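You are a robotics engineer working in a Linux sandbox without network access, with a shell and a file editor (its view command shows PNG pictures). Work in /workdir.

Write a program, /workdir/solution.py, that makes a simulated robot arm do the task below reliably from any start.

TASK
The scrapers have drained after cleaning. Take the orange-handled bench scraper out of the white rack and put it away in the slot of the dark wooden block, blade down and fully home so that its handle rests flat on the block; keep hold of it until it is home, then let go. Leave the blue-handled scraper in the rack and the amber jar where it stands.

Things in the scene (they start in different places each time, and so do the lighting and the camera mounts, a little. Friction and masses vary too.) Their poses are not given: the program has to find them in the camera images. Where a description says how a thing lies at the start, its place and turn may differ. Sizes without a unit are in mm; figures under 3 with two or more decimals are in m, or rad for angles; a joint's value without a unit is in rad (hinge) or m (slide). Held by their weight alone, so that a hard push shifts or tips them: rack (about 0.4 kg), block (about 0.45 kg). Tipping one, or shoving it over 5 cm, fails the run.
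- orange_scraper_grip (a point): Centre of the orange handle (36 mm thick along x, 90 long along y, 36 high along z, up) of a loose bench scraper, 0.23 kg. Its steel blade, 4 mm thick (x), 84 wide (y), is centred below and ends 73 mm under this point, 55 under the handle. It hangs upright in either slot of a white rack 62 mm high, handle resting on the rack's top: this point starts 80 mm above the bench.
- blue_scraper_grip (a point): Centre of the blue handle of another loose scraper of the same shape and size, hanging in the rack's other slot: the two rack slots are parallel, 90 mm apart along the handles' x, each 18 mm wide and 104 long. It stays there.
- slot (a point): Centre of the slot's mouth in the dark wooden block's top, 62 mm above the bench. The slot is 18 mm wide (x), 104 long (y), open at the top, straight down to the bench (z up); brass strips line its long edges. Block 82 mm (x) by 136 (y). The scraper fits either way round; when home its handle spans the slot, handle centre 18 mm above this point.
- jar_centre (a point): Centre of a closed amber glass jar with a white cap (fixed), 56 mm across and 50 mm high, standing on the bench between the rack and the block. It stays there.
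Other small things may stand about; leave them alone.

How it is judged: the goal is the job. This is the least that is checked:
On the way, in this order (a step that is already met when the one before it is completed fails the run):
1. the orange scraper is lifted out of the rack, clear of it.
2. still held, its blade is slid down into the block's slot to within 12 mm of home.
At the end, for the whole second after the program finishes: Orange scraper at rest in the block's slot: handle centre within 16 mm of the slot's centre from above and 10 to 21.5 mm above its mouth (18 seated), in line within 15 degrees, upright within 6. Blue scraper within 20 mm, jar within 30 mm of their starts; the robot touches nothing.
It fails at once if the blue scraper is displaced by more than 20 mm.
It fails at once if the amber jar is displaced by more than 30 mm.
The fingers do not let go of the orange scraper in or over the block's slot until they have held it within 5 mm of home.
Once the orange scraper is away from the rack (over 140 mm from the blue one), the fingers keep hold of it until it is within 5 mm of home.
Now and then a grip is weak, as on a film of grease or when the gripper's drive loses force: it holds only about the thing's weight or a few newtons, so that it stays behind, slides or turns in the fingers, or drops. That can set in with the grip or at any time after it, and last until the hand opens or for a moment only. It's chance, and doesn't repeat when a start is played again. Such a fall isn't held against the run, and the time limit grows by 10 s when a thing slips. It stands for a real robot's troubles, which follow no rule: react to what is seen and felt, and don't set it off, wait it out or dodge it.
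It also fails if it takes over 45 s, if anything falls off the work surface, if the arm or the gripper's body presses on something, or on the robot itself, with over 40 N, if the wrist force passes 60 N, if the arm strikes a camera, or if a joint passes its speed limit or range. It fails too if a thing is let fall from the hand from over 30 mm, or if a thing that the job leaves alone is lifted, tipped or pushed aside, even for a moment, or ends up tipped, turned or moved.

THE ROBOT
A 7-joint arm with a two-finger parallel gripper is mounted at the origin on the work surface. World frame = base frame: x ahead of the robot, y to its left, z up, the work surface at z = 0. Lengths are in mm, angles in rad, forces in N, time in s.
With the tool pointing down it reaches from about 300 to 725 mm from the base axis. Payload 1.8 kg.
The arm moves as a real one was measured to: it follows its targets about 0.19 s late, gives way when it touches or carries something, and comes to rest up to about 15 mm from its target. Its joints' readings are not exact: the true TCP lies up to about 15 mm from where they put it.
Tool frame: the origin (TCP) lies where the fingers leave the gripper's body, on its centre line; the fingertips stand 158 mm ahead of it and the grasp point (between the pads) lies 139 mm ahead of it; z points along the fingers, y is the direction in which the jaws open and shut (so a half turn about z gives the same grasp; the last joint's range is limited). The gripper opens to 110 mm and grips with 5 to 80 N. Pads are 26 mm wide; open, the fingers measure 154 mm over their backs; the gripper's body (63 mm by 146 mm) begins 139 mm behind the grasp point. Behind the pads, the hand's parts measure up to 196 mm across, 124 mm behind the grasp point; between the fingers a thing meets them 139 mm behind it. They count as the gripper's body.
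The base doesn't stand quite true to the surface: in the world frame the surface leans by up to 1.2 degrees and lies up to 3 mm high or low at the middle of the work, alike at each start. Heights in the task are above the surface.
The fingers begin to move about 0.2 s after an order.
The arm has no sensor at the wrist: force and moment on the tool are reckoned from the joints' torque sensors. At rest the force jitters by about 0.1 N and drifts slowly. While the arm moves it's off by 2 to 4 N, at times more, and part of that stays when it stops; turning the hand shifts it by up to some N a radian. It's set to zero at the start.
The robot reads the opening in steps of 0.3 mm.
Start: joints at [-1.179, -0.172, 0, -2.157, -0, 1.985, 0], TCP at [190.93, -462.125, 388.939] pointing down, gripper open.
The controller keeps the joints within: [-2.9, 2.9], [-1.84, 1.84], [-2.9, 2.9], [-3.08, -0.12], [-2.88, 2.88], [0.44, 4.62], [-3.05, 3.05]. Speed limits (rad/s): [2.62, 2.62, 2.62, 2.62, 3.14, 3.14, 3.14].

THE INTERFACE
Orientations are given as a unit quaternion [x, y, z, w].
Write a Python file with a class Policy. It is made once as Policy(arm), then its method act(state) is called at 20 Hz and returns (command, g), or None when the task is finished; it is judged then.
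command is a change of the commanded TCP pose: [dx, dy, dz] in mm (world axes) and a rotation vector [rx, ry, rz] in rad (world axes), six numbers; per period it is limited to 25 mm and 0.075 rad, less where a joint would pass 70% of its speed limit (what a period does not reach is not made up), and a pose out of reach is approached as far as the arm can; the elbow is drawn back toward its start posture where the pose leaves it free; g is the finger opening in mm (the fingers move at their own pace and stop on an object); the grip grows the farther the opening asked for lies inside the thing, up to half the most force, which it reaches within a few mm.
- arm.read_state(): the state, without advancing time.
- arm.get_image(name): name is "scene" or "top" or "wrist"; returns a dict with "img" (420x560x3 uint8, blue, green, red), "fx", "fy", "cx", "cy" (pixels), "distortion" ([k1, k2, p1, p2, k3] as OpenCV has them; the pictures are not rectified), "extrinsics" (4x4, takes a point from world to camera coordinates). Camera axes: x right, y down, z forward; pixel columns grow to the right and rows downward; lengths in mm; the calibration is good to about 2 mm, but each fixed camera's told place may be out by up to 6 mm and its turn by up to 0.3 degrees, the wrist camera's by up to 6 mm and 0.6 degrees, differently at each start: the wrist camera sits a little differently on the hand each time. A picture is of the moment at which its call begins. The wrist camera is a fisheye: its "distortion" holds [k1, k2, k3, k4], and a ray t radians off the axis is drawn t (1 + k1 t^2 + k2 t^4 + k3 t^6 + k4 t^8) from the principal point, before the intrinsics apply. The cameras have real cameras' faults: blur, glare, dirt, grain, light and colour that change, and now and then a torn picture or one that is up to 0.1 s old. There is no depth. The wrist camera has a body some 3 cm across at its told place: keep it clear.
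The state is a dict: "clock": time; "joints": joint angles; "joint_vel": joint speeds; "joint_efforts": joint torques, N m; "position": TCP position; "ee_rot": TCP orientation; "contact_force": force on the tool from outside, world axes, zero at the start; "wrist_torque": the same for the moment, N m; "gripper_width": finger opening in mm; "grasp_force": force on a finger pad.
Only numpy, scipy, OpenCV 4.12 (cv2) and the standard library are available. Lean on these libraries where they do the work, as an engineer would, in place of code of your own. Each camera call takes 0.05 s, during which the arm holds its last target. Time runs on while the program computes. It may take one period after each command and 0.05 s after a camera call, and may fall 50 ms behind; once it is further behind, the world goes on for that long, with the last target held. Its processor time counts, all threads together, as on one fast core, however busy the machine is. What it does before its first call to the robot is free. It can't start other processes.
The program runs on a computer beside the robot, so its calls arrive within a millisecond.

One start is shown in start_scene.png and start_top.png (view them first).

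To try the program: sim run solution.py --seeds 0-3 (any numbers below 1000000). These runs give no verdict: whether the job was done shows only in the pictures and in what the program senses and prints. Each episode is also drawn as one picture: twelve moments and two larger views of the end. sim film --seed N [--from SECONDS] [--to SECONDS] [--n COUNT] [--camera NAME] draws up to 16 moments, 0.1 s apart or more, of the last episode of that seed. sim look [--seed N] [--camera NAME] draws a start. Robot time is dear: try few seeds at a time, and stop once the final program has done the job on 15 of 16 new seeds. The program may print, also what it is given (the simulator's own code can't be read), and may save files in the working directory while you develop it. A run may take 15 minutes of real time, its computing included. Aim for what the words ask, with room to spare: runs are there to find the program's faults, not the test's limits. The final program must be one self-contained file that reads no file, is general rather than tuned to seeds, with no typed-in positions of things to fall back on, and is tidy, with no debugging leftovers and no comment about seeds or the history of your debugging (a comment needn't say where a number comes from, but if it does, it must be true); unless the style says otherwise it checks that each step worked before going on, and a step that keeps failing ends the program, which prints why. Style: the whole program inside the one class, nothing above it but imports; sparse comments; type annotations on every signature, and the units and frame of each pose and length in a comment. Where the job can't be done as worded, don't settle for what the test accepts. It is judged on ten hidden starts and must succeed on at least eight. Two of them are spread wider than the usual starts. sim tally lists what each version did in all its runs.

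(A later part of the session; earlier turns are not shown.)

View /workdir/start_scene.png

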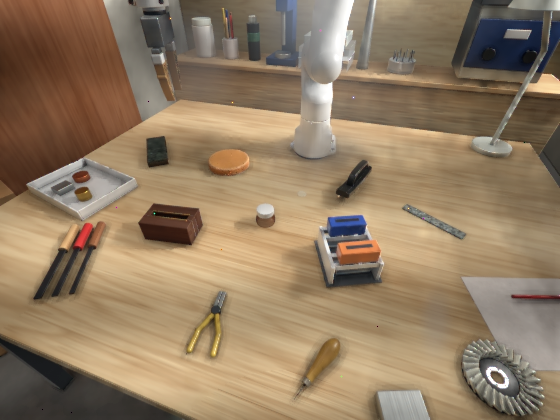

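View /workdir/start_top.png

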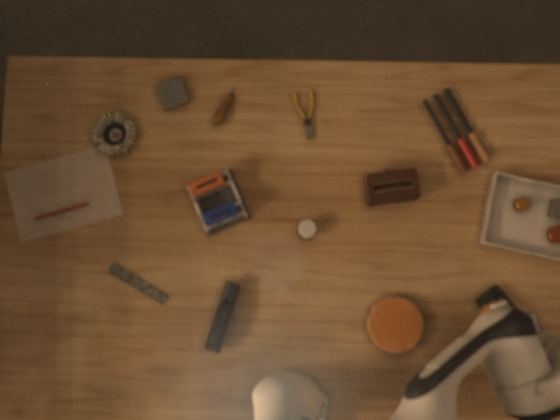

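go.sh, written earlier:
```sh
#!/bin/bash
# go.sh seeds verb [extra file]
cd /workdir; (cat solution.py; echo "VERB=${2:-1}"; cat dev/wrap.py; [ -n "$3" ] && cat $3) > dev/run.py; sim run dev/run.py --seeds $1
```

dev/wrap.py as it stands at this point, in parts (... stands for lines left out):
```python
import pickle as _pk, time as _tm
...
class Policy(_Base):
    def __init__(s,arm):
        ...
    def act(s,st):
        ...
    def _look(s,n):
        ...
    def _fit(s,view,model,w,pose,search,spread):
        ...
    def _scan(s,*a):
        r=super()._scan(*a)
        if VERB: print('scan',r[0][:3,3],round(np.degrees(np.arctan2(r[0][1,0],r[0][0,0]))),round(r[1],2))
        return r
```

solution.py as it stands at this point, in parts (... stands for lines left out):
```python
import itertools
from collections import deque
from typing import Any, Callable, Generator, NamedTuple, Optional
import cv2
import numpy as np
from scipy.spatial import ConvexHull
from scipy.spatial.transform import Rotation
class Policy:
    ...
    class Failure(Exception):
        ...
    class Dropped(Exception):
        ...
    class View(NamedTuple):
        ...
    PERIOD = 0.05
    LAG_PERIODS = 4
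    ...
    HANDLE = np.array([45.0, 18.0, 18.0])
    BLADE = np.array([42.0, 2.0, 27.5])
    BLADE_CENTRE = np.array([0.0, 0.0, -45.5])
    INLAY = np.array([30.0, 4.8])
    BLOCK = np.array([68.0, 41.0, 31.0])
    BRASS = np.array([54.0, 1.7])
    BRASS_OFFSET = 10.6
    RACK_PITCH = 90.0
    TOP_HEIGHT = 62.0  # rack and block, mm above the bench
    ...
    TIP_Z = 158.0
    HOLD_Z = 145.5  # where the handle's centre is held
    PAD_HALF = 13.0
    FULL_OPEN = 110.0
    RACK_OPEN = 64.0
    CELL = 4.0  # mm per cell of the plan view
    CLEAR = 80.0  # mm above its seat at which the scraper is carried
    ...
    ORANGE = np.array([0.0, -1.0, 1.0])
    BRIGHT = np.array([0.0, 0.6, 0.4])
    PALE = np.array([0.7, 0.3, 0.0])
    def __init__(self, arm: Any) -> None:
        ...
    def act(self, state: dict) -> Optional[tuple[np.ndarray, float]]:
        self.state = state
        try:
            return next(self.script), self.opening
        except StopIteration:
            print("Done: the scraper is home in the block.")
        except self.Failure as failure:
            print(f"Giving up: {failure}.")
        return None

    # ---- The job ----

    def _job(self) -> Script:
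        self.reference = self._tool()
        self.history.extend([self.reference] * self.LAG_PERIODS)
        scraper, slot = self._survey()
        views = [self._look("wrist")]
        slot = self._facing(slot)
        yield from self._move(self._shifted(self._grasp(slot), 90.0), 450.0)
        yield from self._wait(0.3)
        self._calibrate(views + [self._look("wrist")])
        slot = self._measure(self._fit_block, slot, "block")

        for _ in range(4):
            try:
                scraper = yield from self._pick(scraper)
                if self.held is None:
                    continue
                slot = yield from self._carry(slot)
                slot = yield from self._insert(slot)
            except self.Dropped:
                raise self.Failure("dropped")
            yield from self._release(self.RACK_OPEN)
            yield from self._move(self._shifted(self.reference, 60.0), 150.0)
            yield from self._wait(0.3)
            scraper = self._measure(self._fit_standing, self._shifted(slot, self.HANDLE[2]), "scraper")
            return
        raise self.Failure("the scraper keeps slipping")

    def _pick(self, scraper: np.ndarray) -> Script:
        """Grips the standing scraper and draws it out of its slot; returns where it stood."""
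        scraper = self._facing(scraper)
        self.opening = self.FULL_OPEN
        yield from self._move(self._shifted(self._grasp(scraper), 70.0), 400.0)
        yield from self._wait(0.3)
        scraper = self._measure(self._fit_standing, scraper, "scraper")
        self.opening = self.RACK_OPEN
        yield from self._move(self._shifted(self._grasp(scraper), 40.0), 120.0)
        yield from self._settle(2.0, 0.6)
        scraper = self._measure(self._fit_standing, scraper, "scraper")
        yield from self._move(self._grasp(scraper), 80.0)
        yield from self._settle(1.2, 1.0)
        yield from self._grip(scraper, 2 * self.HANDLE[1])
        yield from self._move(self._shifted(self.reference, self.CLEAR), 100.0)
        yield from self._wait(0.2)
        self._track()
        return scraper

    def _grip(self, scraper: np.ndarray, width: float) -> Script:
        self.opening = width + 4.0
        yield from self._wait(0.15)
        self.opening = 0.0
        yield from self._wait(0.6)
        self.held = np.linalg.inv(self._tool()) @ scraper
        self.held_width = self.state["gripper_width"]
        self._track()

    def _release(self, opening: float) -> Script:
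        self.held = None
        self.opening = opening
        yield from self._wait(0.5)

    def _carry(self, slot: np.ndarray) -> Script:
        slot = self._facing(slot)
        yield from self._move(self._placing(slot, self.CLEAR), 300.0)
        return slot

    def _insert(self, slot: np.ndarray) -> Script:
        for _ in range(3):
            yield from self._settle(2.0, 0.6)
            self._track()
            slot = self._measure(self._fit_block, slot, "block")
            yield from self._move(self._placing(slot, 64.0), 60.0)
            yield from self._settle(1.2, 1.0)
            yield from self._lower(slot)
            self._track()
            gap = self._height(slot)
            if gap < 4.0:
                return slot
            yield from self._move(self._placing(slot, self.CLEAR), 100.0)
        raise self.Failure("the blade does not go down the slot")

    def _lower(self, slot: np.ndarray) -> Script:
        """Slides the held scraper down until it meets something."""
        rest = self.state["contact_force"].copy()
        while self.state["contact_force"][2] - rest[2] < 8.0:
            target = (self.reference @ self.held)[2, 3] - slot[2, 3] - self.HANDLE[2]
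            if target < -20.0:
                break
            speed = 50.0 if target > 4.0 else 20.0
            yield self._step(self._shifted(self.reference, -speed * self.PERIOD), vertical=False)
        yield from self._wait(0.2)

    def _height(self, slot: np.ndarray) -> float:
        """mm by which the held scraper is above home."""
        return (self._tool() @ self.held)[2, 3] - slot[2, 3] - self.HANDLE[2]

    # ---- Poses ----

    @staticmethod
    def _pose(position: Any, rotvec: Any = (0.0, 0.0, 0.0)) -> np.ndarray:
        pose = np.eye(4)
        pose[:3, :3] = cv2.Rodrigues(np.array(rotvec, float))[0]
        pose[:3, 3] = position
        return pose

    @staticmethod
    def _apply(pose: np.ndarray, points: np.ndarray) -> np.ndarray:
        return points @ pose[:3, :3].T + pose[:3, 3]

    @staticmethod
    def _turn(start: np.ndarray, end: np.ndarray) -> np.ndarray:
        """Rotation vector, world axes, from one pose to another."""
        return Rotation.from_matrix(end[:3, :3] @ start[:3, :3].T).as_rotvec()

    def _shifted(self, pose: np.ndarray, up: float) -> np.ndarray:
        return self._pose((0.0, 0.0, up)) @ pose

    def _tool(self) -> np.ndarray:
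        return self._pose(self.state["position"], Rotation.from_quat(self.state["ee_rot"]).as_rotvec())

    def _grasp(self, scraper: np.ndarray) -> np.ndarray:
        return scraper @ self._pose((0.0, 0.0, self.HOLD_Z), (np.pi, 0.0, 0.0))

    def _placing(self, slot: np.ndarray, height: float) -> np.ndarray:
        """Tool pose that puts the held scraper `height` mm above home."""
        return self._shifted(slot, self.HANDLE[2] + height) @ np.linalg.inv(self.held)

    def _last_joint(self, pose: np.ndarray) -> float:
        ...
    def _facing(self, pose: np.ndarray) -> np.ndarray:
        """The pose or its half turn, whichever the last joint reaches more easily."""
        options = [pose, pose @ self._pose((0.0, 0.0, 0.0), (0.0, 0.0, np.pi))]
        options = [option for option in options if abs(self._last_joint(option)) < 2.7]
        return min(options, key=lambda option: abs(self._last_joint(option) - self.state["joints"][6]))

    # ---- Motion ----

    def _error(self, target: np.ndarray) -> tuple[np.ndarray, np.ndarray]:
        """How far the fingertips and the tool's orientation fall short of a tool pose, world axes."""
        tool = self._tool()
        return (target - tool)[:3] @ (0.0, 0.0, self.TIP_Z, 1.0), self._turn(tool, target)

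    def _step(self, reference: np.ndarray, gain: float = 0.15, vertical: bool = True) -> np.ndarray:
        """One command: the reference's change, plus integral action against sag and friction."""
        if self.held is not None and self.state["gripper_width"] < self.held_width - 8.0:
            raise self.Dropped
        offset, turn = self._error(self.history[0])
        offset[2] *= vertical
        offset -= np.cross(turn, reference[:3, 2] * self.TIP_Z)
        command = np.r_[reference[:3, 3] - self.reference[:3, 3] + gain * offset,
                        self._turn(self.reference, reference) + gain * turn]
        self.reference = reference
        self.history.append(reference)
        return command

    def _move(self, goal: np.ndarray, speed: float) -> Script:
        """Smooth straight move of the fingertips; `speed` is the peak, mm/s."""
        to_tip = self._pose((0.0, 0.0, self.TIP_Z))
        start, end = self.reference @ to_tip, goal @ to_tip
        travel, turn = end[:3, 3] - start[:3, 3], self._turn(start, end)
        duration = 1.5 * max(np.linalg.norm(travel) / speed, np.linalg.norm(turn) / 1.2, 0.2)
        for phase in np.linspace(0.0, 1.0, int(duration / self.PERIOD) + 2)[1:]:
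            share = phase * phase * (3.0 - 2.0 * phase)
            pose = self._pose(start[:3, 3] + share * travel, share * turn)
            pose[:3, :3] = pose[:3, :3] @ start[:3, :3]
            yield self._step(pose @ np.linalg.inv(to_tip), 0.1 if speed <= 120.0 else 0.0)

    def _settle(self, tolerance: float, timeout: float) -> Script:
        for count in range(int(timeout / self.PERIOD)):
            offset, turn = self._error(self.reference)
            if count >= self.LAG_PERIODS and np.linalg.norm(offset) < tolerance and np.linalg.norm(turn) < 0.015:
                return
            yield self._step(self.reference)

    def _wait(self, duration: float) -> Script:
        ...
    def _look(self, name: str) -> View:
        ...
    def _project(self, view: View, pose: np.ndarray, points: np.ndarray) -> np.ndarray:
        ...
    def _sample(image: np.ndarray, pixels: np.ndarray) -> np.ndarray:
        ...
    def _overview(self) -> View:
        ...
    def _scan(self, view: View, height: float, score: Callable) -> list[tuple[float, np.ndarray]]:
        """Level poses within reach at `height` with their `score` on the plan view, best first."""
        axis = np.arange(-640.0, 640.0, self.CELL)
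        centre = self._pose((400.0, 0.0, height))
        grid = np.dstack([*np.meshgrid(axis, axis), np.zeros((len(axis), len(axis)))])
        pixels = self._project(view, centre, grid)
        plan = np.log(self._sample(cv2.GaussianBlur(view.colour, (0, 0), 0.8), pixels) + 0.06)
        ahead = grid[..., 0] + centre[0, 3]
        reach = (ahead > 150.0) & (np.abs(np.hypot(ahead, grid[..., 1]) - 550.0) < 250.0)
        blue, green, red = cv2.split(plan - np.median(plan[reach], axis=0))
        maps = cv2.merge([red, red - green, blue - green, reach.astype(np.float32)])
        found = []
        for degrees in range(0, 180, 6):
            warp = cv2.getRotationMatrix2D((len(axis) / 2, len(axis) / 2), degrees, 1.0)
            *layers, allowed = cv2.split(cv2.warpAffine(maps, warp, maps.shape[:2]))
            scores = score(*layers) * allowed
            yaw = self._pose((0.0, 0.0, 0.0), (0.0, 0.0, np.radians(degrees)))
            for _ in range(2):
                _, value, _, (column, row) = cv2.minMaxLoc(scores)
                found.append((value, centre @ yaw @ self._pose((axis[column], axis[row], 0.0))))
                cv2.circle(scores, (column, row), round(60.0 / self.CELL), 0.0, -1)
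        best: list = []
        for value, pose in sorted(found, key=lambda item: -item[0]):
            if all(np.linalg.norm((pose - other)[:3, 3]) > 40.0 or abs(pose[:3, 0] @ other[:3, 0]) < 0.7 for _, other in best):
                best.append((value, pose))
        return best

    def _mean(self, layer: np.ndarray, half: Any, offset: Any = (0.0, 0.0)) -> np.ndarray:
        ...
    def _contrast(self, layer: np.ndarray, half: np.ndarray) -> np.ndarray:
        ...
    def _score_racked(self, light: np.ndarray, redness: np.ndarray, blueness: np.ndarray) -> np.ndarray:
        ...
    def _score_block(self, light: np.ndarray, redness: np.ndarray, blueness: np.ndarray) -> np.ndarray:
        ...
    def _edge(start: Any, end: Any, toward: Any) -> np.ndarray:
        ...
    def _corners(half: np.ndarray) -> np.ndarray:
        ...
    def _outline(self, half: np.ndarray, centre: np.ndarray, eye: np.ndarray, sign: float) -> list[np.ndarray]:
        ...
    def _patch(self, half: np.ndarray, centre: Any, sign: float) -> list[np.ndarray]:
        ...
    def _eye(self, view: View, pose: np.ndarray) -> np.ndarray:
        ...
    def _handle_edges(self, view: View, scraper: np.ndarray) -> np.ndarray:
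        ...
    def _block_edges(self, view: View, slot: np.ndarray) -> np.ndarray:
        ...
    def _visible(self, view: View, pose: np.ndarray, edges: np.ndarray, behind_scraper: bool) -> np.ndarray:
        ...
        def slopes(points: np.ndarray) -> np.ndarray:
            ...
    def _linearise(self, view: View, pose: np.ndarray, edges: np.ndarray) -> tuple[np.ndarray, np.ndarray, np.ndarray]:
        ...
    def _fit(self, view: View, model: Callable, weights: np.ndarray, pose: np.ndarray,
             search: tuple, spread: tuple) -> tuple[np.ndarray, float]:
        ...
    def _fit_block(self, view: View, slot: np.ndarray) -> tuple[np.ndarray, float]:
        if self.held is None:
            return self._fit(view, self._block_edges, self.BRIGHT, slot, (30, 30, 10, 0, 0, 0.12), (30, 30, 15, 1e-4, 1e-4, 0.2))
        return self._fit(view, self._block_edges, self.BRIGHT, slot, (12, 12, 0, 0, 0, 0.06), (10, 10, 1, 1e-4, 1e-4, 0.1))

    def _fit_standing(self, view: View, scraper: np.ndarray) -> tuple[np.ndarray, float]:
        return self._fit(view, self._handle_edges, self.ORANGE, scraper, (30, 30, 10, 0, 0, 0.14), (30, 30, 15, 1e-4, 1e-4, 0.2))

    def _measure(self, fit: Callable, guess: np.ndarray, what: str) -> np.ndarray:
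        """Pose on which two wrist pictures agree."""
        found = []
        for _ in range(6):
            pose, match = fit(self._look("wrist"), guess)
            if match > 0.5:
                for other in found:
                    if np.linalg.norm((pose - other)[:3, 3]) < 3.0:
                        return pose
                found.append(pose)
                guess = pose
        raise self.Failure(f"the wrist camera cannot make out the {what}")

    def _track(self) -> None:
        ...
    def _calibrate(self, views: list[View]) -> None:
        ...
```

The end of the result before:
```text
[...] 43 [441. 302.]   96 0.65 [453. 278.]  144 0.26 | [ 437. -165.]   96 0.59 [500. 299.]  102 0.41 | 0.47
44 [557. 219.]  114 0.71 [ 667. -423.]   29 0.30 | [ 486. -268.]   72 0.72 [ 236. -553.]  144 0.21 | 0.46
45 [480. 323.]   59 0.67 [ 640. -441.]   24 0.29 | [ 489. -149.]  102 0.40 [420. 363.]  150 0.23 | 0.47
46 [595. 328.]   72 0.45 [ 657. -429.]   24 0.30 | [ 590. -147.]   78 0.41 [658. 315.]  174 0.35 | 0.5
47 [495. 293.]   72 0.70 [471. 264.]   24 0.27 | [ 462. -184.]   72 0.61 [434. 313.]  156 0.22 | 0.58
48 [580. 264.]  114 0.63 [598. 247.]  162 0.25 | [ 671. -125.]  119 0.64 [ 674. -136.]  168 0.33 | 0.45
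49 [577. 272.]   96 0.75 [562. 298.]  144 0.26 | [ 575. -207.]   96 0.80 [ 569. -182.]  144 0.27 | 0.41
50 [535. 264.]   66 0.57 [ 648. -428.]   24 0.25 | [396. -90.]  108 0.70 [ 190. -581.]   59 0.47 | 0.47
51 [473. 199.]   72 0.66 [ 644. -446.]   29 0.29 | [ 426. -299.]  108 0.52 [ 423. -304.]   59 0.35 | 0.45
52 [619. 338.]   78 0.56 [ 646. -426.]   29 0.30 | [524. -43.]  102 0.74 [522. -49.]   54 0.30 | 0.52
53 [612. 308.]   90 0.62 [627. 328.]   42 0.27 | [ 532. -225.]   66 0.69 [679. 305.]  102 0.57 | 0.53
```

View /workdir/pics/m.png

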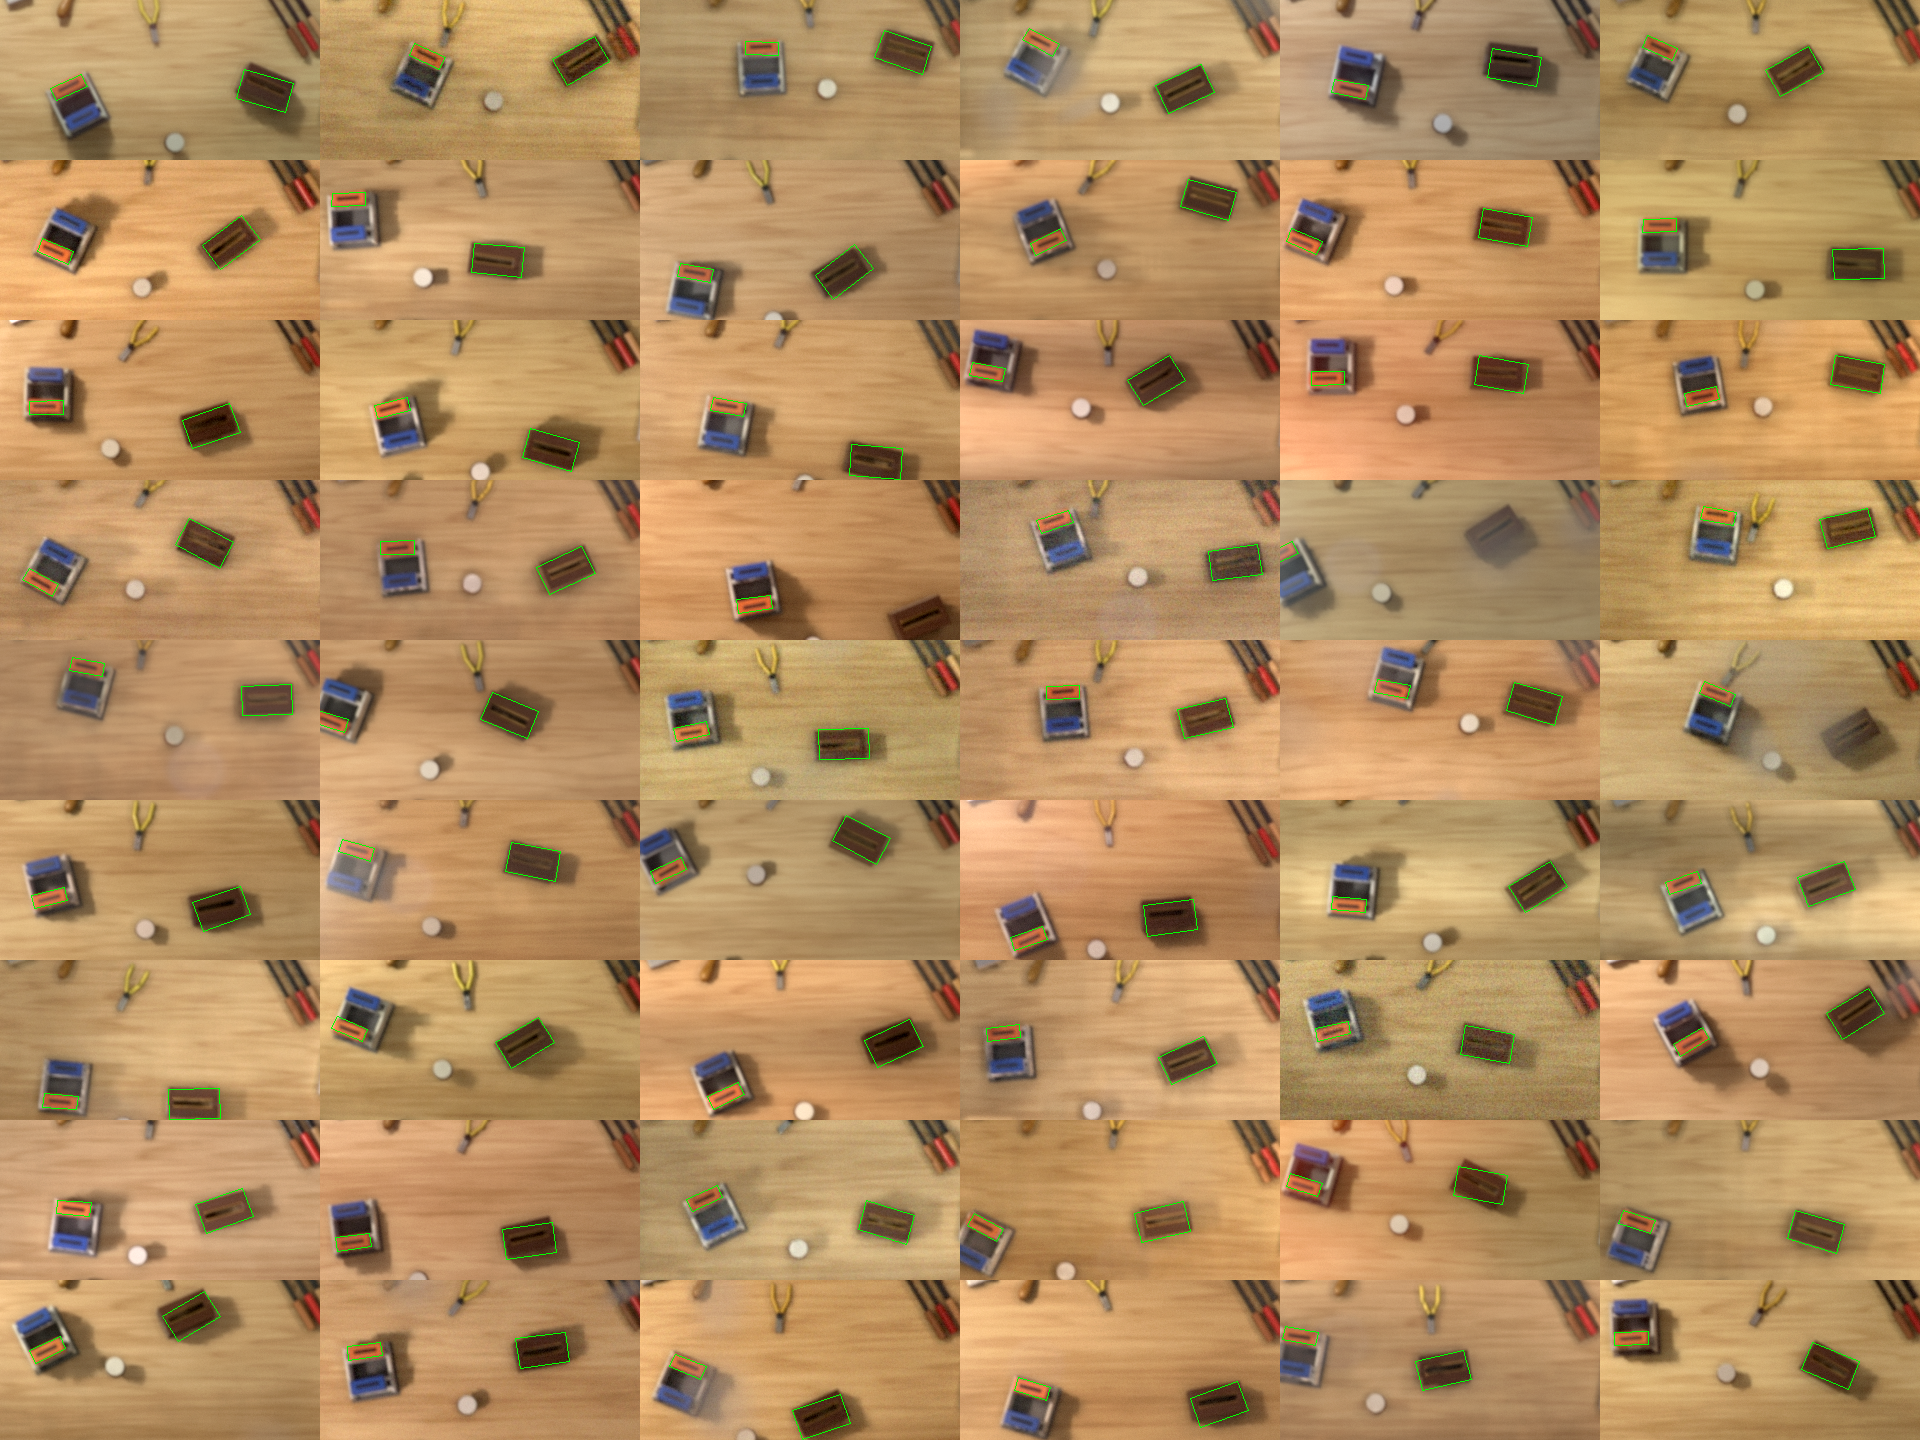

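```bash
cd /workdir; python3 - <<'E'
s=open('solution.py').read()
a=s.index("    def _job(");b=s.index("    # ---- Poses")
s=s[:a]+'''    def _job(self) -> Script:
        self.reference = self._tool()
        self.history.extend([self.reference] * self.LAG_PERIODS)
        overview = self._overview()
        score, handle_top = self._scan(overview, self.TOP_HEIGHT + 2 * self.HANDLE[2], self._score_racked)[0]
        if score < 0.15:
            raise self.Failure("the top camera does not show the scrapers")
        scraper = self._shifted(handle_top, -self.HANDLE[2])
        slot = yield from self._find_block(overview, scraper)

        for _ in range(4):
            try:
                scraper = yield from self._pick(scraper)
                if self.held is None:
                    continue
                slot = yield from self._carry(slot)
                slot = yield from self._insert(slot)
            except self.Dropped:
                self.held = None
                yield from self._wait(1.0)
                self._look("wrist")
                self._look("scene")
                raise self.Failure("dropped")
            yield from self._release(self.RACK_OPEN)
            yield from self._move(self._shifted(self.reference, 60.0), 150.0)
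            yield from self._wait(0.4)
            scraper = self._measure(self._fit_standing, self._shifted(slot, self.HANDLE[2]))
            return
        raise self.Failure("the scraper keeps slipping")

    def _find_block(self, overview: View, scraper: np.ndarray) -> Script:
        """Visits what looks like the block from above until the wrist camera confirms the slot."""
        others = [self._project(overview, pose, np.zeros(3)) for pose in (scraper, self._tool())]
        candidates = [pose for _, pose in self._scan(overview, self.TOP_HEIGHT, self._score_block)
                      if min(np.linalg.norm(self._project(overview, pose, np.zeros(3)) - other) for other in others) > 60.0]
        views = [self._look("wrist")]
        for candidate in candidates[:3]:
            candidate = self._facing(candidate)
            yield from self._move(self._shifted(self._grasp(candidate), 100.0), 450.0)
            yield from self._wait(0.4)
            views.append(self._look("wrist"))
            self._calibrate(views)
            for yaw in (0.0, 0.45, -0.45, 0.9, -0.9, 1.35, -1.35):
                guess, match = self._fit(self._look("wrist"), self._block_edges, self.BRIGHT, candidate @ self._yaw(yaw),
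                                         (48, 48, 0, 0, 0, 0.22), (40, 40, 15, 1e-4, 1e-4, 0.3))
                slot = self._measure(self._fit_block, guess) if match > 0.6 else None
                if slot is not None:
                    return slot
        raise self.Failure("the block cannot be found")

    def _pick(self, scraper: np.ndarray) -> Script:
        """Grips the standing scraper and draws it out of its slot; returns where it stood."""
        scraper = self._facing(scraper)
        self.opening = self.FULL_OPEN
        yield from self._move(self._shifted(self._grasp(scraper), 70.0), 400.0)
        yield from self._wait(0.4)
        scraper = self._measure(self._fit_standing, scraper)
        self.opening = self.RACK_OPEN
        yield from self._move(self._shifted(self._grasp(scraper), 40.0), 120.0)
        yield from self._settle(2.0, 0.6)
        scraper = self._measure(self._fit_standing, scraper)
        yield from self._move(self._grasp(scraper), 80.0)
        yield from self._settle(1.5, 1.0)
        yield from self._grip(scraper, 2 * self.HANDLE[1])
        yield from self._move(self._shifted(self.reference, self.CLEAR), 100.0)
        yield from self._wait(0.2)
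        self._track()
        return scraper

    def _grip(self, scraper: np.ndarray, width: float) -> Script:
        self.opening = width + 4.0
        yield from self._wait(0.15)
        self.opening = 0.0
        yield from self._wait(0.5)
        self.held = np.linalg.inv(self._tool()) @ scraper
        self.held_width = self.state["gripper_width"]
        self._track()

    def _release(self, opening: float) -> Script:
        """Stops pressing down and opens the fingers."""
        press = -self._error(self.reference)[0][2]
        yield from self._move(self._shifted(self.reference, max(press - 3.0, 0.0)), 200.0)
        self.held = None
        self.opening = opening
        yield from self._wait(0.45)

    def _carry(self, slot: np.ndarray) -> Script:
        slot = self._facing(slot)
        yield from self._move(self._placing(slot, self.CLEAR), 300.0)
        yield from self._wait(0.3)
        return slot

    def _insert(self, slot: np.ndarray) -> Script:
        for _ in range(3):
            self._track()
            slot = self._measure(self._fit_block, slot)
            yield from self._move(self._placing(slot, 64.0), 60.0)
            yield from self._settle(1.5, 1.2)
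            yield from self._lower(slot)
            self._track()
            gap = self._height(slot)
            if gap < 4.0:
                return slot
            yield from self._move(self._placing(slot, self.CLEAR), 100.0)
        raise self.Failure("the blade does not go down the slot")

    def _lower(self, slot: np.ndarray) -> Script:
        """Slides the held scraper down until it meets something."""
        rest = self.state["contact_force"].copy()
        while self.state["contact_force"][2] - rest[2] < 7.0:
            target = (self.reference @ self.held)[2, 3] - slot[2, 3] - self.HANDLE[2]
            if target < -22.0:
                break
            speed = 50.0 if target > 0.0 else 25.0
            yield self._step(self._shifted(self.reference, -speed * self.PERIOD), free=np.array([0.0, 0.0, 1.0]))
        yield from self._wait(0.1)

    def _height(self, slot: np.ndarray) -> float:
        """mm by which the held scraper is above home."""
        return (self._tool() @ self.held)[2, 3] - slot[2, 3] - self.HANDLE[2]

'''+s[b:]
s=s.replace('''    def _tool(self)''','''    def _yaw(self, angle: float) -> np.ndarray:
        return self._pose((0.0, 0.0, 0.0), (0.0, 0.0, angle))

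    def _tool(self)''')
s=s.replace("pose @ self._pose((0.0, 0.0, 0.0), (0.0, 0.0, np.pi))]","pose @ self._yaw(np.pi)]").replace("yaw = self._pose((0.0, 0.0, 0.0), (0.0, 0.0, np.radians(degrees)))","yaw = self._yaw(np.radians(degrees))")
s=s.replace('''gain: float = 0.15, vertical: bool = True) -> np.ndarray:
        """One command: the reference's change, plus integral action against sag and friction."""''','''gain: float = 0.15, free: np.ndarray = np.zeros(3)) -> np.ndarray:
        """One command: the reference's change, plus integral action except along the unit vector `free`."""''')
s=s.replace("        offset[2] *= vertical\n","        offset -= free * (offset @ free)\n")
s=s.replace("0.1 if speed <= 120.0 else 0.0)","0.12 if speed <= 120.0 else 0.0, travel / (np.linalg.norm(travel) + 1e-6))")
s=s.replace('''            yield self._step(self.reference)

    def _wait''','''            yield self._step(self.reference, 0.18 if count >= self.LAG_PERIODS else 0.0)

    def _wait''')
s=s.replace(" > 40.0 or abs(pose[:3, 0] @ other[:3, 0]) < 0.7 for"," > 60.0 for")
s=s.replace(''', what: str) -> np.ndarray:
        """Pose on which two wrist pictures agree."""''',''') -> Optional[np.ndarray]:
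        """Pose on which two wrist pictures agree, if any."""''').replace('''        raise self.Failure(f"the wrist camera cannot make out the {what}")''',"        return None")
s=s.replace("slot, (30, 30, 10, 0, 0, 0.12), (30","slot, (12, 12, 10, 0, 0, 0.06), (30")
open('solution.py','w').write(s)
w=open('dev/wrap.py').read()
w=w.replace("r[0][:3,3],round(np.degrees(np.arctan2(r[0][1,0],r[0][0,0]))),round(r[1],2)","r[0][1][:3,3],round(r[0][0],2)")
w=w.replace("            n='data","""            ev=[(round(a['clock'],2),round(a['grasp_force']),round(a['gripper_width'],1)) for a,_,g,h in s.L if h is not None and a['grasp_force']<36]
            print('weak:',ev[:6],'...',ev[-2:],len(ev))
            n='data""")
open('dev/wrap.py','w').write(w)
E
dev/go.sh 6-13 | grep -v drawn
```

```text
seed 6: ran (19.97 s, 0.23 s of it while the program computed)
  peaks (forces smoothed over 0.04 s; joint_speed as a share of its limit): {'wrist_N': 7.32, 'joint_speed': 0.24}
  printed:
    scan [530.2 167.3  98. ] 0.84
    scan [ 637.1 -229.3   62. ] 0.54
    3.6 <lambda m=0.98 n=84 d [-0.   2.  -6.5] [ 0.  -0.  -0.1] w [ 635.8 -228.2  311.3] t [-0.   2.  -6.5] g 109.9 0
    3.7 _block_ m=0.99 n=124 d [-8.1 -9.1 -4.6] [-0.  -0.  -1.6] w [ 641.  -240.9   57.4] t [-10.1  10.9 247.5] g 109.9 0
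    3.7 _block_ m=1.00 n=124 d [-0.   0.  -0.3] [-0.  0.  0.] w [ 641.  -240.9   57.1] t [ -9.4  10.6 247.9] g 109.9 0
    3.8 _block_ m=1.00 n=124 d [ 0.2 -0.1  0.2] [-0. -0. -0.] w [ 641.2 -240.8   57.2] t [ -8.8  10.5 247.8] g 109.9 0
    5.8 _handle m=1.00 n=104 d [ 0.2 -9.9 -2.8] [-0.   0.  -2.3] w [540.1 166.5  77.2] t [  2.    9.2 214.6] g 109.9 0
    5.8 _handle m=1.00 n=104 d [-0. -0. -0.] [-0.  0.  0.] w [540.1 166.4  77.2] t [  3.1   8.7 214.5] g 109.9 0
    6.9 _handle m=1.00 n=104 d [0.3 0.7 0.4] [0.  0.  0.1] w [539.5 166.8  77.6] t [  2.1   1.7 183.1] g 63.9 0
    6.9 _handle m=0.99 n=104 d [-0.3 -0.  -1. ] [0. 0. 0.] w [539.5 166.5  76.5] t [  1.7   1.7 184.2] g 63.9 0
    9.4 _handleH m=0.99 n=85 d [2.2 0.9 3.9] [-0.  -2.  -0.2] w [538.9 168.8  80.4] t [  1.9  -1.  140.8] g 34.5 41
    10.9 _handleH m=0.98 n=85 d [ 0.6 -0.2  1.2] [ 0.  -0.8 -0.4] w [538.  168.5 155.7] t [  2.5  -0.8 139.6] g 34.3 40
    13.4 _handleH m=0.93 n=85 d [-0.4  0.1 -0.7] [0.  0.3 0.2] w [ 633.2 -241.2  150.6] t [  2.1  -0.9 140.3] g 34.3 40
    13.5 _block_H m=1.00 n=40 d [-0.1 -0.1  0.2] [-0.   0.   0.4] w [ 641.2 -240.9   57.4] t [ 10.2   5.5 233.2] g 34.3 40
    13.5 _block_H m=1.00 n=40 d [1.1 0.1 0.2] [-0.  0. -0.] w [ 641.7 -239.9   57.7] t [ 10.2   5.5 233.1] g 34.3 40
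    16.7 _handleH m=1.00 n=85 d [-3.1  0.4 -5.4] [0.  3.6 0. ] w [ 639.6 -242.2   73.3] t [ -0.7  -1.3 145.9] g 34.3 43
    18.6 _handle m=0.99 n=104 d [-3.3 -0.4 -1.6] [0.  0.  0.6] w [ 640.4 -242.9   74. ] t [ -0.7  -9.9 204.5] g 63.9 0
    18.6 _handle m=0.99 n=104 d [ 0.6 -0.1  1.9] [ 0.   0.  -0.2] w [ 640.7 -242.5   75.9] t [ -0.1  -9.6 202.6] g 63.9 0
    Done: the scraper is home in the block.
    weak: [] ... [] 0
    data/r_1799219731873.pkl
seed 7: ran (21.15 s, 0.35 s of it while the program computed)
  peaks (forces smoothed over 0.04 s; joint_speed as a share of its limit): {'wrist_N': 5.87, 'joint_speed': 0.24}
  printed:
    scan [602.3 182.4  98. ] 0.74
    scan [ 531.6 -290.    62. ] 0.68
    2.3 <lambda m=1.00 n=84 d [ 0.1 -1.5 -2.4] [ 0.  -0.  -0.3] w [ 528.9 -285.3  306.7] t [ 0.1 -1.5 -2.4] g 109.9 0
    2.4 _block_ m=1.00 n=124 d [15.8  3.7 -3.7] [ 0.  -0.  -2.4] w [ 543.9 -300.6   58.3] t [ 22.8  -2.7 246.2] g 109.9 0
    2.4 _block_ m=1.00 n=124 d [ 0.1 -0.   0.4] [ 0.  -0.  -0.1] w [ 543.9 -300.7   58.7] t [ 22.2  -3.4 246. ] g 109.9 0
    2.5 _block_ m=1.00 n=124 d [-0.  -0.   0.1] [ 0.  -0.   0.1] w [ 543.9 -300.7   58.9] t [ 21.7  -3.6 246.1] g 109.9 0
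    5.7 _handle m=1.00 n=104 d [  0.3 -12.6   0.1] [-0.   0.   2.9] w [614.4 178.8  80.1] t [  0.1  14.3 213.2] g 109.9 0
    5.7 _handle m=1.00 n=104 d [ 0.1 -0.   0.2] [-0.  0. -0.] w [614.4 178.9  80.3] t [  0.9  13.6 212.9] g 109.9 0
    6.8 _handle m=1.00 n=104 d [-0.9  0.7 -2.5] [-0.   0.  -0.2] w [613.4 178.2  77.7] t [  0.9  -1.1 187.7] g 63.9 0
    6.8 _handle m=1.00 n=104 d [ 0.8 -0.1  2.2] [-0.   0.  -0.1] w [613.8 179.   79.9] t [  0.4  -1.9 185.9] g 63.9 0
    9.0 _handleH m=1.00 n=85 d [-0.6  0.7 -2.2] [-0.   2.3  0.4] w [612.9 178.6  77.7] t [ -0.8  -1.1 146.5] g 34.3 40
    10.5 _handleH m=1.00 n=85 d [ 0.  -0.1 -0.2] [0.  0.1 0.1] w [612.1 178.1 148. ] t [ -0.8  -1.  146.7] g 34.3 40
    13.8 _handleH m=1.00 n=85 d [ 2.6 -0.6  5.8] [-0.  -3.9 -0.3] w [ 535.4 -303.2  155.9] t [  2.   -0.5 141.1] g 34.3 40
    13.8 _block_H m=1.00 n=37 d [-0.1  0.4  0.1] [ 0.  -0.   0.1] w [ 544.1 -300.4   59. ] t [  0.5  -9.2 237.9] g 34.3 40
    13.8 _block_H m=1.00 n=37 d [-0.1 -0.   0.2] [ 0.  -0.   0.1] w [ 544.  -300.4   59.3] t [  0.6  -8.3 237.6] g 34.3 40
    17.9 _handleH m=0.99 n=85 d [ 0.2 -0.2  2.7] [-0.  -0.6 -0.2] w [ 546.1 -301.7   79.3] t [  2.1  -0.2 138.4] g 34.3 40
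    19.8 _handle m=1.00 n=104 d [ 2.1 -0.4 -1.4] [ 0.   0.  -0.3] w [ 544.8 -302.4   75.8] t [ -2.2   4.6 208.5] g 63.9 0
    19.8 _handle m=1.00 n=104 d [0.1 0.  0.4] [0.  0.  0.2] w [ 544.9 -302.4   76.2] t [ -2.    4.5 208.1] g 63.9 0
    Done: the scraper is home in the block.
    weak: [] ... [] 0
    data/r_1799219732855.pkl
seed 8: ran (19.61 s, 0.51 s of it while the program computed)
  peaks (forces smoothed over 0.04 s; joint_speed as a share of its limit): {'wrist_N': 7.75, 'joint_speed': 0.49}
  printed:
    scan [465.4 277.8  98. ] 0.82
    scan [ 477.1 -163.9   62. ] 0.58
    2.6 <lambda m=1.00 n=84 d [-0.9 -1.9 -1.9] [-0.  -0.   0.2] w [ 473.4 -160.5  307.6] t [-0.9 -1.9 -1.9] g 109.9 0
    2.6 _block_ m=1.00 n=124 d [-0.1 10.2 -1.9] [ 0.  -0.   0.8] w [ 486.9 -166.9   60.1] t [  2.8 -19.5 245.5] g 109.9 0
    2.7 _block_ m=1.00 n=124 d [-0.4  0.1 -1.1] [ 0.  -0.   0.1] w [ 487.1 -166.6   59. ] t [  1.9 -19.5 246.7] g 109.9 0
    2.7 _block_ m=1.00 n=124 d [ 0.1  0.1 -0.2] [ 0. -0. -0.] w [ 487.2 -166.7   58.8] t [  1.7 -19.5 247. ] g 109.9 0
    4.9 _handle m=1.00 n=104 d [-3.1 11.  -1.3] [-0.   0.  -2.3] w [474.8 284.1  78.7] t [ -2.2 -17.6 214.6] g 109.9 0
    4.9 _handle m=1.00 n=104 d [-0.2  0.4 -2.1] [-0.   0.   0.1] w [475.2 284.4  76.5] t [ -3.1 -17.7 216.7] g 109.9 0
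    5.9 _handle m=1.00 n=104 d [-0.3 -1.3  1.7] [ 0.   0.  -0.2] w [473.9 284.3  78.2] t [ -0.2   0.1 183.8] g 63.9 0
    6.0 _handle m=1.00 n=104 d [ 0.1 -0.   0.6] [0.  0.  0.1] w [473.9 284.2  78.8] t [  0.2   1.2 183.6] g 63.9 0
    8.4 _handleH m=1.00 n=84 d [-1.9  0.5 -2.2] [ 0.   2.7 -0.1] w [473.8 286.2  76.6] t [ -4.5  -0.2 144.9] g 34.8 40
    9.9 _handleH m=1.00 n=84 d [ 0.1 -0.   0.5] [0.  0.1 0. ] w [472.6 288.  151.4] t [ -4.4  -0.1 144.4] g 34.3 40
    12.5 _handleH m=1.00 n=84 d [ 0.8 -0.1  1.6] [ 0.  -0.1  0.1] w [ 475.7 -160.4  153.9] t [ -3.5  -0.  142.9] g 34.3 40
    12.6 _block_H m=1.00 n=40 d [-0.5  0.7  0.2] [ 0.  -0.  -0.5] w [ 488.  -166.4   59. ] t [ -5.  -15.  237.5] g 34.3 40
    12.6 _block_H m=1.00 n=40 d [-0.1 -0.1  0.3] [ 0.  -0.   0.1] w [ 488.  -166.3   59.3] t [ -4.7 -14.8 237.2] g 34.3 40
    16.3 _handleH m=1.00 n=84 d [ 2.6 -0.4  5.7] [-0.  -3.8 -0.2] w [ 487.4 -169.3   80.7] t [ -0.6   0.4 137.3] g 34.3 43
    18.2 _handle m=1.00 n=104 d [4.4 1.4 1.3] [-0.   0.  -0.2] w [ 488.  -170.9   78.6] t [ -2.5   7.7 202.7] g 63.9 0
    18.3 _handle m=1.00 n=104 d [ 0.  -0.   0.1] [0.  0.  0.1] w [ 487.9 -170.9   78.7] t [ -2.5   7.6 202.6] g 63.9 0
    Done: the scraper is home in the block.
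    weak: [] ... [] 0
    data/r_1799219731985.pkl
seed 9: ran (20.37 s, 0.28 s of it while the program computed)
  peaks (forces smoothed over 0.04 s; joint_speed as a share of its limit): {'wrist_N': 5.69, 'joint_speed': 0.21}
  printed:
    scan [561.1 300.1  98. ] 0.6
    scan [606.7 -61.9  62. ] 0.74
    4.2 <lambda m=1.00 n=84 d [ 0.6  2.4 -1.9] [ 0.  -0.  -0.1] w [605.8 -59.9 306.8] t [ 0.6  2.4 -1.9] g 109.9 0
    4.3 _block_ m=0.97 n=124 d [ -7.4 -11.3  -0.5] [-0.   0.  -7.3] w [617.1 -70.4  61.5] t [-10.8  12.7 243.4] g 109.9 0
    4.3 _block_ m=0.97 n=124 d [-0.1  0.   0.2] [-0.  0.  0.] w [617.1 -70.5  61.8] t [-10.5  12.6 243.2] g 109.9 0
    4.4 _block_ m=0.97 n=124 d [-0.  0.  0.] [-0.  0. -0.] w [617.1 -70.6  61.8] t [-10.2  12.5 243.2] g 109.9 0
    6.2 _handle m=1.00 n=104 d [-8.3 -4.3 -0.9] [-0.   0.   4.9] w [567.  292.9  79.1] t [-11.4   7.  213.6] g 109.9 0
    6.3 _handle m=1.00 n=104 d [0.3 0.  0.5] [ 0.   0.  -0.1] w [566.9 293.1  79.6] t [ -9.6   6.3 213.2] g 109.9 0
    7.3 _handle m=1.00 n=104 d [0.2 0.5 1.1] [ 0.   0.  -0.2] w [566.4 293.2  80.8] t [  0.3   0.7 183.5] g 63.9 0
    7.3 _handle m=1.00 n=104 d [0.1 0.1 0.3] [-0.   0.   0.2] w [566.3 293.3  81. ] t [  0.1  -0.9 183.8] g 63.9 0
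    9.5 _handleH m=1.00 n=85 d [-0.5  0.3 -1.3] [-0.   3.2  0.1] w [566.2 292.8  79.7] t [ -0.9  -1.  145. ] g 34.3 41
    11.0 _handleH m=1.00 n=85 d [ 0.  -0.  -0.2] [-0.   0.1 -0.1] w [565.1 291.8 149.8] t [ -0.9  -1.  145.2] g 34.3 40
    13.2 _handleH m=1.00 n=85 d [ 3.  -0.5  6.9] [-0.  -4.8 -0.4] w [606.4 -70.6 159.8] t [  2.5  -0.5 138.5] g 34.3 40
    13.3 _block_H m=1.00 n=31 d [-0.7  0.3 -0. ] [-0.  0. -0.] w [616.6 -71.1  61.8] t [ -1.6  10.9 236.2] g 34.3 40
    13.3 _block_H m=1.00 n=30 d [-0.  -0.1 -0.1] [-0.   0.   0.1] w [616.7 -71.2  61.7] t [ -2.8  11.  236.1] g 34.3 40
    17.1 _handleH m=1.00 n=85 d [0.1 0.  0.2] [-0.  -0.6 -0. ] w [618.3 -71.6  82.6] t [  2.6  -0.5 138.3] g 34.3 41
    19.0 _handle m=1.00 n=104 d [-2.1 -2.9  1.3] [-0.  -0.   0.2] w [619.1 -73.8  80.9] t [  0.   -7.3 208. ] g 63.9 0
    19.0 _handle m=1.00 n=104 d [ 0.3 -0.2  0.8] [-0.  -0.   0.3] w [619.3 -73.5  81.8] t [  0.4  -6.9 207.2] g 63.9 0
    Done: the scraper is home in the block.
    weak: [] ... [] 0
    data/r_1799219732188.pkl
seed 10: ran (23.87 s, 0.38 s of it while the program computed)
  peaks (forces smoothed over 0.04 s; joint_speed as a share of its limit): {'wrist_N': 8.67, 'joint_speed': 0.23}
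  printed:
    scan [660.8 142.4  98. ] 0.68
    scan [ 608.6 -219.9   62. ] 0.83
    3.9 <lambda m=1.00 n=84 d [-2.7 -4.   1.3] [ 0.  -0.  -0.2] w [ 601.1 -218.   303.6] t [-2.7 -4.   1.3] g 109.9 0
    4.0 _block_ m=1.00 n=124 d [-14.8 -12.3  -8. ] [-0.  0. -1.] w [ 613.8 -238.4   54. ] t [-18.   13.9 250.9] g 109.9 0
    4.0 _block_ m=1.00 n=124 d [-0.2 -0.1  0.2] [-0.   0.  -0.1] w [ 613.8 -238.6   54.2] t [-17.6  13.8 250.8] g 109.9 0
    4.1 _block_ m=1.00 n=124 d [ 0.4 -0.1  0.8] [-0.  0. -0.] w [ 614.  -238.3   55. ] t [-16.8  13.7 250. ] g 109.9 0
    5.9 _handle m=1.00 n=104 d [ -0.9 -11.9  -3.5] [-0.   0.  -1.6] w [671.8 137.9  76.5] t [ -3.2  15.2 216.4] g 109.9 0
    6.0 _handle m=1.00 n=104 d [ 0.1 -0.   0.2] [-0.   0.   0.2] w [671.9 138.   76.7] t [ -1.5  14.1 216.3] g 109.9 0
    7.0 _handle m=1.00 n=104 d [-0.5  0.9 -0.3] [ 0.   0.  -0.4] w [670.8 137.8  76.4] t [  1.1  -1.3 185.8] g 63.9 0
    7.1 _handle m=1.00 n=104 d [-0.2 -0.  -0.5] [0.  0.  0.4] w [670.8 137.6  75.9] t [ -0.5  -2.2 186.9] g 63.9 0
    9.3 _handleH m=1.00 n=84 d [0.  0.6 0.2] [-0.   2.9 -0. ] w [670.3 137.8  76.1] t [  0.   -1.3 143.9] g 35.1 40
    10.8 _handleH m=1.00 n=84 d [-0.2 -0.2 -1.2] [0.  0.2 0.1] w [668.5 137.6 146.3] t [ -0.3  -1.1 145.1] g 34.0 40
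    13.0 _handleH m=1.00 n=84 d [ 2.6 -0.5  5.8] [ 0.  -3.9 -0.1] w [ 603.1 -236.5  152.9] t [  2.6  -0.6 139.5] g 34.0 40
    13.1 _block_H m=0.98 n=41 d [1.4 0.6 0.2] [-0. -0.  0.] w [ 614.  -236.8   55.3] t [  1.5  10.5 236.9] g 34.0 40
    13.1 _block_H m=0.98 n=40 d [-0.1 -0.   0.3] [-0.  -0.  -0.1] w [ 613.9 -236.9   55.5] t [  0.2  10.6 236.4] g 34.0 40
    16.5 _handleH m=1.00 n=84 d [ 1.5 -0.2  2.9] [-0.  -1.1 -0. ] w [ 615.4 -235.8   82.1] t [  4.1  -0.4 136.6] g 34.0 43
    17.9 _handleH m=1.00 n=84 d [-0.1 -0.1 -0.2] [ 0.  -0.9 -0.2] w [ 614.5 -237.2  149.5] t [  4.   -0.3 136.8] g 34.0 40
    17.9 _block_H m=1.00 n=37 d [ 0.1 -0.7  0.2] [0.  0.  0.5] w [ 614.6 -237.1   55.8] t [  7.1  -0.2 232.6] g 34.0 40
    18.0 _block_H m=1.00 n=37 d [-0.1 -0.   0.1] [-0.   0.   0.3] w [ 614.6 -237.2   55.9] t [  7.1   0.2 234. ] g 34.0 40
    20.6 _handleH m=1.00 n=84 d [-4.   0.6 -6.9] [0.  4.7 0.2] w [ 612.8 -240.2   74.6] t [  0.4  -1.  144. ] g 34.0 44
    22.5 _handle m=1.00 n=104 d [-1.7 -0.8  6.5] [ 0.  -0.   0.1] w [ 614.6 -239.    80.4] t [  4.3  -9.  193.2] g 63.9 0
    22.5 _handle m=1.00 n=104 d [-0.8  0.1 -1.7] [-0.  0. -0.] w [ 614.2 -239.7   78.6] t [  3.6  -9.  194.9] g 63.9 0
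    Done: the scraper is home in the block.
    weak: [] ... [] 0
    data/r_1799219787037.pkl
seed 11: ran (20.43 s, 0.28 s of it while the program computed)
  peaks (forces smoothed over 0.04 s; joint_speed as a share of its limit): {'wrist_N': 7.55, 'joint_speed': 0.36}
  printed:
    scan [537.5 328.5  98. ] 0.52
    scan [ 577.3 -194.5   62. ] 0.21
    2.5 <lambda m=1.00 n=84 d [-4.   2.2  1.9] [-0. -0.  0.] w [ 570.6 -188.5  302.1] t [-4.   2.2  1.9] g 109.9 0
    2.5 _block_ m=1.00 n=124 d [10.4 17.5 -2.6] [ 0.  -0.   5.1] w [ 595.8 -203.    59.4] t [ 14.5 -20.  244.7] g 109.9 0
    2.6 _block_ m=0.98 n=124 d [-0.3 -0.1  1.3] [-0.  -0.   0.1] w [ 595.6 -202.8   60.8] t [ 13.2 -19.9 243.6] g 109.9 0
    2.6 _block_ m=1.00 n=124 d [0.  0.  0.3] [-0.  -0.   0.1] w [ 595.6 -202.8   61. ] t [ 12.6 -19.8 243.5] g 109.9 0
    5.1 _handle m=1.00 n=118 d [-18.2  15.9  -2. ] [ 0.   0.  -4.9] w [559.4 338.6  78. ] t [-19.4 -19.1 214.7] g 109.9 0
    5.1 _handle m=1.00 n=118 d [-0.6 -1.  -0.5] [-0.   0.   0.9] w [558.8 339.6  77.5] t [-20.7 -16.9 215.2] g 109.9 0
    6.3 _handle m=1.00 n=104 d [ 3.  -0.6  4.9] [ 0.   0.  -0.6] w [556.9 337.3  82.4] t [  0.9   1.6 181.5] g 63.9 0
    6.3 _handle m=1.00 n=104 d [ 0.   0.1 -0.1] [-0.   0.  -0.5] w [557.  337.2  82.2] t [  1.3   2.  182. ] g 63.9 0
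    8.7 _handleH m=1.00 n=85 d [-0.5  1.4  0.2] [-0.   3.3 -0.1] w [558.4 336.9  82.4] t [  0.4  -0.3 142.9] g 34.3 41
    10.2 _handleH m=1.00 n=85 d [-0.3  0.  -0.7] [0.  0.5 0. ] w [556.  336.  156.2] t [  0.1  -0.3 143.6] g 34.3 40
    13.3 _handleH m=1.00 n=84 d [ 0.3 -0.   1. ] [ 0.  -0.6 -0.3] w [ 581.8 -201.2  156. ] t [  0.5  -0.3 142.6] g 34.3 40
    13.3 _block_H m=1.00 n=36 d [-0.2  0.3  0.2] [-0.  -0.  -0.1] w [ 595.9 -202.5   61.2] t [ -0.4 -15.6 237.1] g 34.3 40
    13.4 _block_H m=1.00 n=36 d [-0.1  0.1  0.1] [ 0.  -0.   0.1] w [ 595.9 -202.4   61.2] t [  0.3 -15.2 237.2] g 34.3 40
    17.2 _handleH m=1.00 n=84 d [ 0.1 -0.   0.6] [ 0.   0.1 -0.1] w [ 596.8 -201.7   76.9] t [  0.6  -0.3 142. ] g 34.3 44
    19.0 _handle m=1.00 n=104 d [2.6 0.6 1.3] [ 0.  0. -0.] w [ 597.  -204.8   80.5] t [ -4.2   7.9 201.8] g 63.9 0
    19.1 _handle m=1.00 n=104 d [-0.4 -0.  -1.1] [0.  0.  0.2] w [ 597.  -204.4   79.4] t [ -4.5   7.8 202.9] g 63.9 0
    Done: the scraper is home in the block.
    weak: [] ... [] 0
    data/r_1799219780727.pkl
seed 12: ran (20.14 s, 0.29 s of it while the program computed)
  peaks (forces smoothed over 0.04 s; joint_speed as a share of its limit): {'wrist_N': 5.5, 'joint_speed': 0.38}
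  printed:
    scan [656.3 232.2  98. ] 0.67
    scan [599.2 250.7  62. ] 0.53
    2.4 <lambda m=1.00 n=84 d [ 2.2 -1.  -4.4] [ 0.  -0.  -0.2] w [ 586.  -251.9  307.5] t [ 2.2 -1.  -4.4] g 109.9 0
    2.5 _block_ m=1.00 n=124 d [23.  21.9 -0.9] [ 0.  -0.  -3.2] w [ 609.9 -275.    61.1] t [ 26.  -22.2 242.5] g 109.9 0
    2.5 _block_ m=1.00 n=124 d [-0.1  0.1 -0.4] [ 0.  -0.   0.1] w [ 610.  -274.9   60.7] t [ 24.8 -22.4 243.3] g 109.9 0
    2.6 _block_ m=1.00 n=124 d [-0.1  0.  -0. ] [ 0. -0.  0.] w [ 610.  -274.9   60.7] t [ 24.2 -22.4 243.6] g 109.9 0
    4.9 _handle m=1.00 n=104 d [-0.7 15.2  0.5] [ 0.   0.  -2.8] w [670.9 228.1  80.5] t [ -1.6 -18.4 211.9] g 109.9 0
    4.9 _handle m=1.00 n=104 d [-0.5  0.  -0.7] [0.  0.  0.2] w [671.1 228.6  79.8] t [ -3.2 -17.4 212.8] g 109.9 0
    6.0 _handle m=1.00 n=104 d [ 0.9 -1.1  1.5] [ 0.   0.  -0.1] w [669.7 228.1  81.2] t [  0.   -0.  184.2] g 63.9 0
    6.0 _handle m=1.00 n=104 d [ 0.2 -0.1  0.6] [0.  0.  0.1] w [669.6 228.   81.9] t [  1.5   0.7 184.3] g 63.9 0
    8.5 _handleH m=1.00 n=85 d [-1.2  0.2 -0.6] [ 0.   2.4 -0.2] w [670.1 229.   81.3] t [ -0.6   0.  143.6] g 34.3 40
    10.0 _handleH m=1.00 n=85 d [ 0.  -0.   0.1] [0.  0.1 0.1] w [668.6 228.1 154.2] t [ -0.6   0.1 143.5] g 34.3 40
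    12.9 _handleH m=1.00 n=85 d [ 2.1 -0.4  4.8] [ 0.  -3.2  0. ] w [ 596.4 -275.8  157.9] t [  1.8   0.5 138.9] g 34.3 40
    12.9 _block_H m=1.00 n=31 d [-0.   0.3  0.1] [ 0.  -0.   0.2] w [ 610.2 -274.8   60.8] t [ -3.7 -15.5 235.4] g 34.3 40
    13.0 _block_H m=1.00 n=33 d [ 0.2 -0.1  0.1] [-0. -0. -0.] w [ 610.1 -275.    60.8] t [ -2.6 -14.9 235.4] g 34.3 40
    16.8 _handleH m=0.99 n=85 d [-0.1 -0.2  2.2] [ 0.   1.  -0.2] w [ 611.2 -275.5   81.7] t [  1.7   0.7 136.7] g 34.3 41
    18.7 _handle m=1.00 n=104 d [-0.4  2.4 -2.3] [ 0.   0.  -0.2] w [ 612.6 -274.8   76.5] t [ -0.9   7.5 207.9] g 63.9 0
    18.8 _handle m=1.00 n=104 d [ 0.  -0.1  0. ] [0. 0. 0.] w [ 612.4 -274.8   76.6] t [ -0.9   7.5 207.9] g 63.9 0
    Done: the scraper is home in the block.
    weak: [] ... [] 0
    data/r_1799219780483.pkl
seed 13: ran (19.22 s, 0.22 s of it while the program computed)
  peaks (forces smoothed over 0.04 s; joint_speed as a share of its limit): {'wrist_N': 7.2, 'joint_speed': 0.39}
  printed:
    scan [567.2 267.1  98. ] 0.58
    scan [ 464.2 -186.7   62. ] 0.47
    2.2 <lambda m=1.00 n=84 d [ 0.7  3.4 -3.3] [-0.  -0.   0.1] w [ 455.6 -184.6  309. ] t [ 0.7  3.4 -3.3] g 109.9 0
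    2.2 _block_ m=1.00 n=124 d [ 0.5 15.7 -2.7] [  0.   -0.  -11.3] w [ 479.7 -183.9   59.3] t [  7.9 -21.5 246.4] g 109.9 0
    2.3 _block_ m=1.00 n=124 d [-0.   0.  -0.1] [ 0. -0. -0.] w [ 479.7 -183.9   59.2] t [  7.3 -21.8 246.7] g 109.9 0
    2.3 _block_ m=1.00 n=124 d [-0.  -0.  -0.1] [ 0. -0.  0.] w [ 479.7 -183.8   59.1] t [  6.9 -21.8 246.9] g 109.9 0
    4.5 _handle m=1.00 n=104 d [ 4.4 10.8  1.2] [ 0.   0.  -4.1] w [576.8 260.6  81.2] t [  3.7 -13.6 210.8] g 109.9 0
    4.6 _handle m=1.00 n=104 d [ 0.1 -0.   0.2] [0.  0.  0.1] w [576.8 260.5  81.4] t [  3.  -12.5 210.6] g 109.9 0
    5.6 _handle m=1.00 n=104 d [-0.5 -0.3 -1.5] [0.  0.  0.1] w [576.6 261.1  79.9] t [ -1.9   0.2 185.7] g 63.9 0
    5.6 _handle m=1.00 n=104 d [ 0.1  0.3 -0.2] [ 0.   0.  -0.3] w [576.8 260.9  79.7] t [  0.1   0.4 186.5] g 63.9 0
    7.8 _handleH m=1.00 n=85 d [-1.4  0.5  0.2] [0.  2.8 0.2] w [577.7 262.1  79.9] t [ -1.   -0.2 144.2] g 34.3 40
    9.3 _handleH m=1.00 n=86 d [-0.   0.1 -0.1] [ 0.   0.  -0.2] w [576.9 261.3 149.3] t [ -1.   -0.3 144.3] g 34.3 40
    12.0 _handleH m=1.00 n=86 d [ 1.4 -0.1  2.7] [-0.  -2.1 -0.1] w [ 473.8 -180.9  152.3] t [  0.5  -0.2 141.7] g 34.3 40
    12.0 _block_H m=1.00 n=39 d [-0.7  0.6  0.3] [ 0.  -0.  -0.1] w [ 480.4 -183.1   59.4] t [  0.9  -9.6 234.5] g 34.3 40
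    12.1 _block_H m=1.00 n=39 d [-0.2  0.1  0.2] [ 0.  -0.  -0.1] w [ 480.5 -182.9   59.6] t [  1.2  -9.5 234.3] g 34.3 40
    15.9 _handleH m=1.00 n=86 d [-1.   0.1 -2.2] [-0.  1.  0.] w [ 480.9 -181.9   73.6] t [ -0.5  -0.3 143.8] g 34.3 45
    17.8 _handle m=1.00 n=104 d [ 0.9  0.3 -1.7] [ 0.   0.  -0.1] w [ 480.8 -183.8   75.9] t [ -1.5  10.  205.7] g 63.9 0
    17.9 _handle m=1.00 n=104 d [-0.1 -0.1 -0.2] [ 0.   0.  -0.1] w [ 480.8 -183.7   75.7] t [ -1.5  10.  205.8] g 63.9 0
    Done: the scraper is home in the block.
    weak: [] ... [] 0
    data/r_1799219779867.pkl
8 run
```

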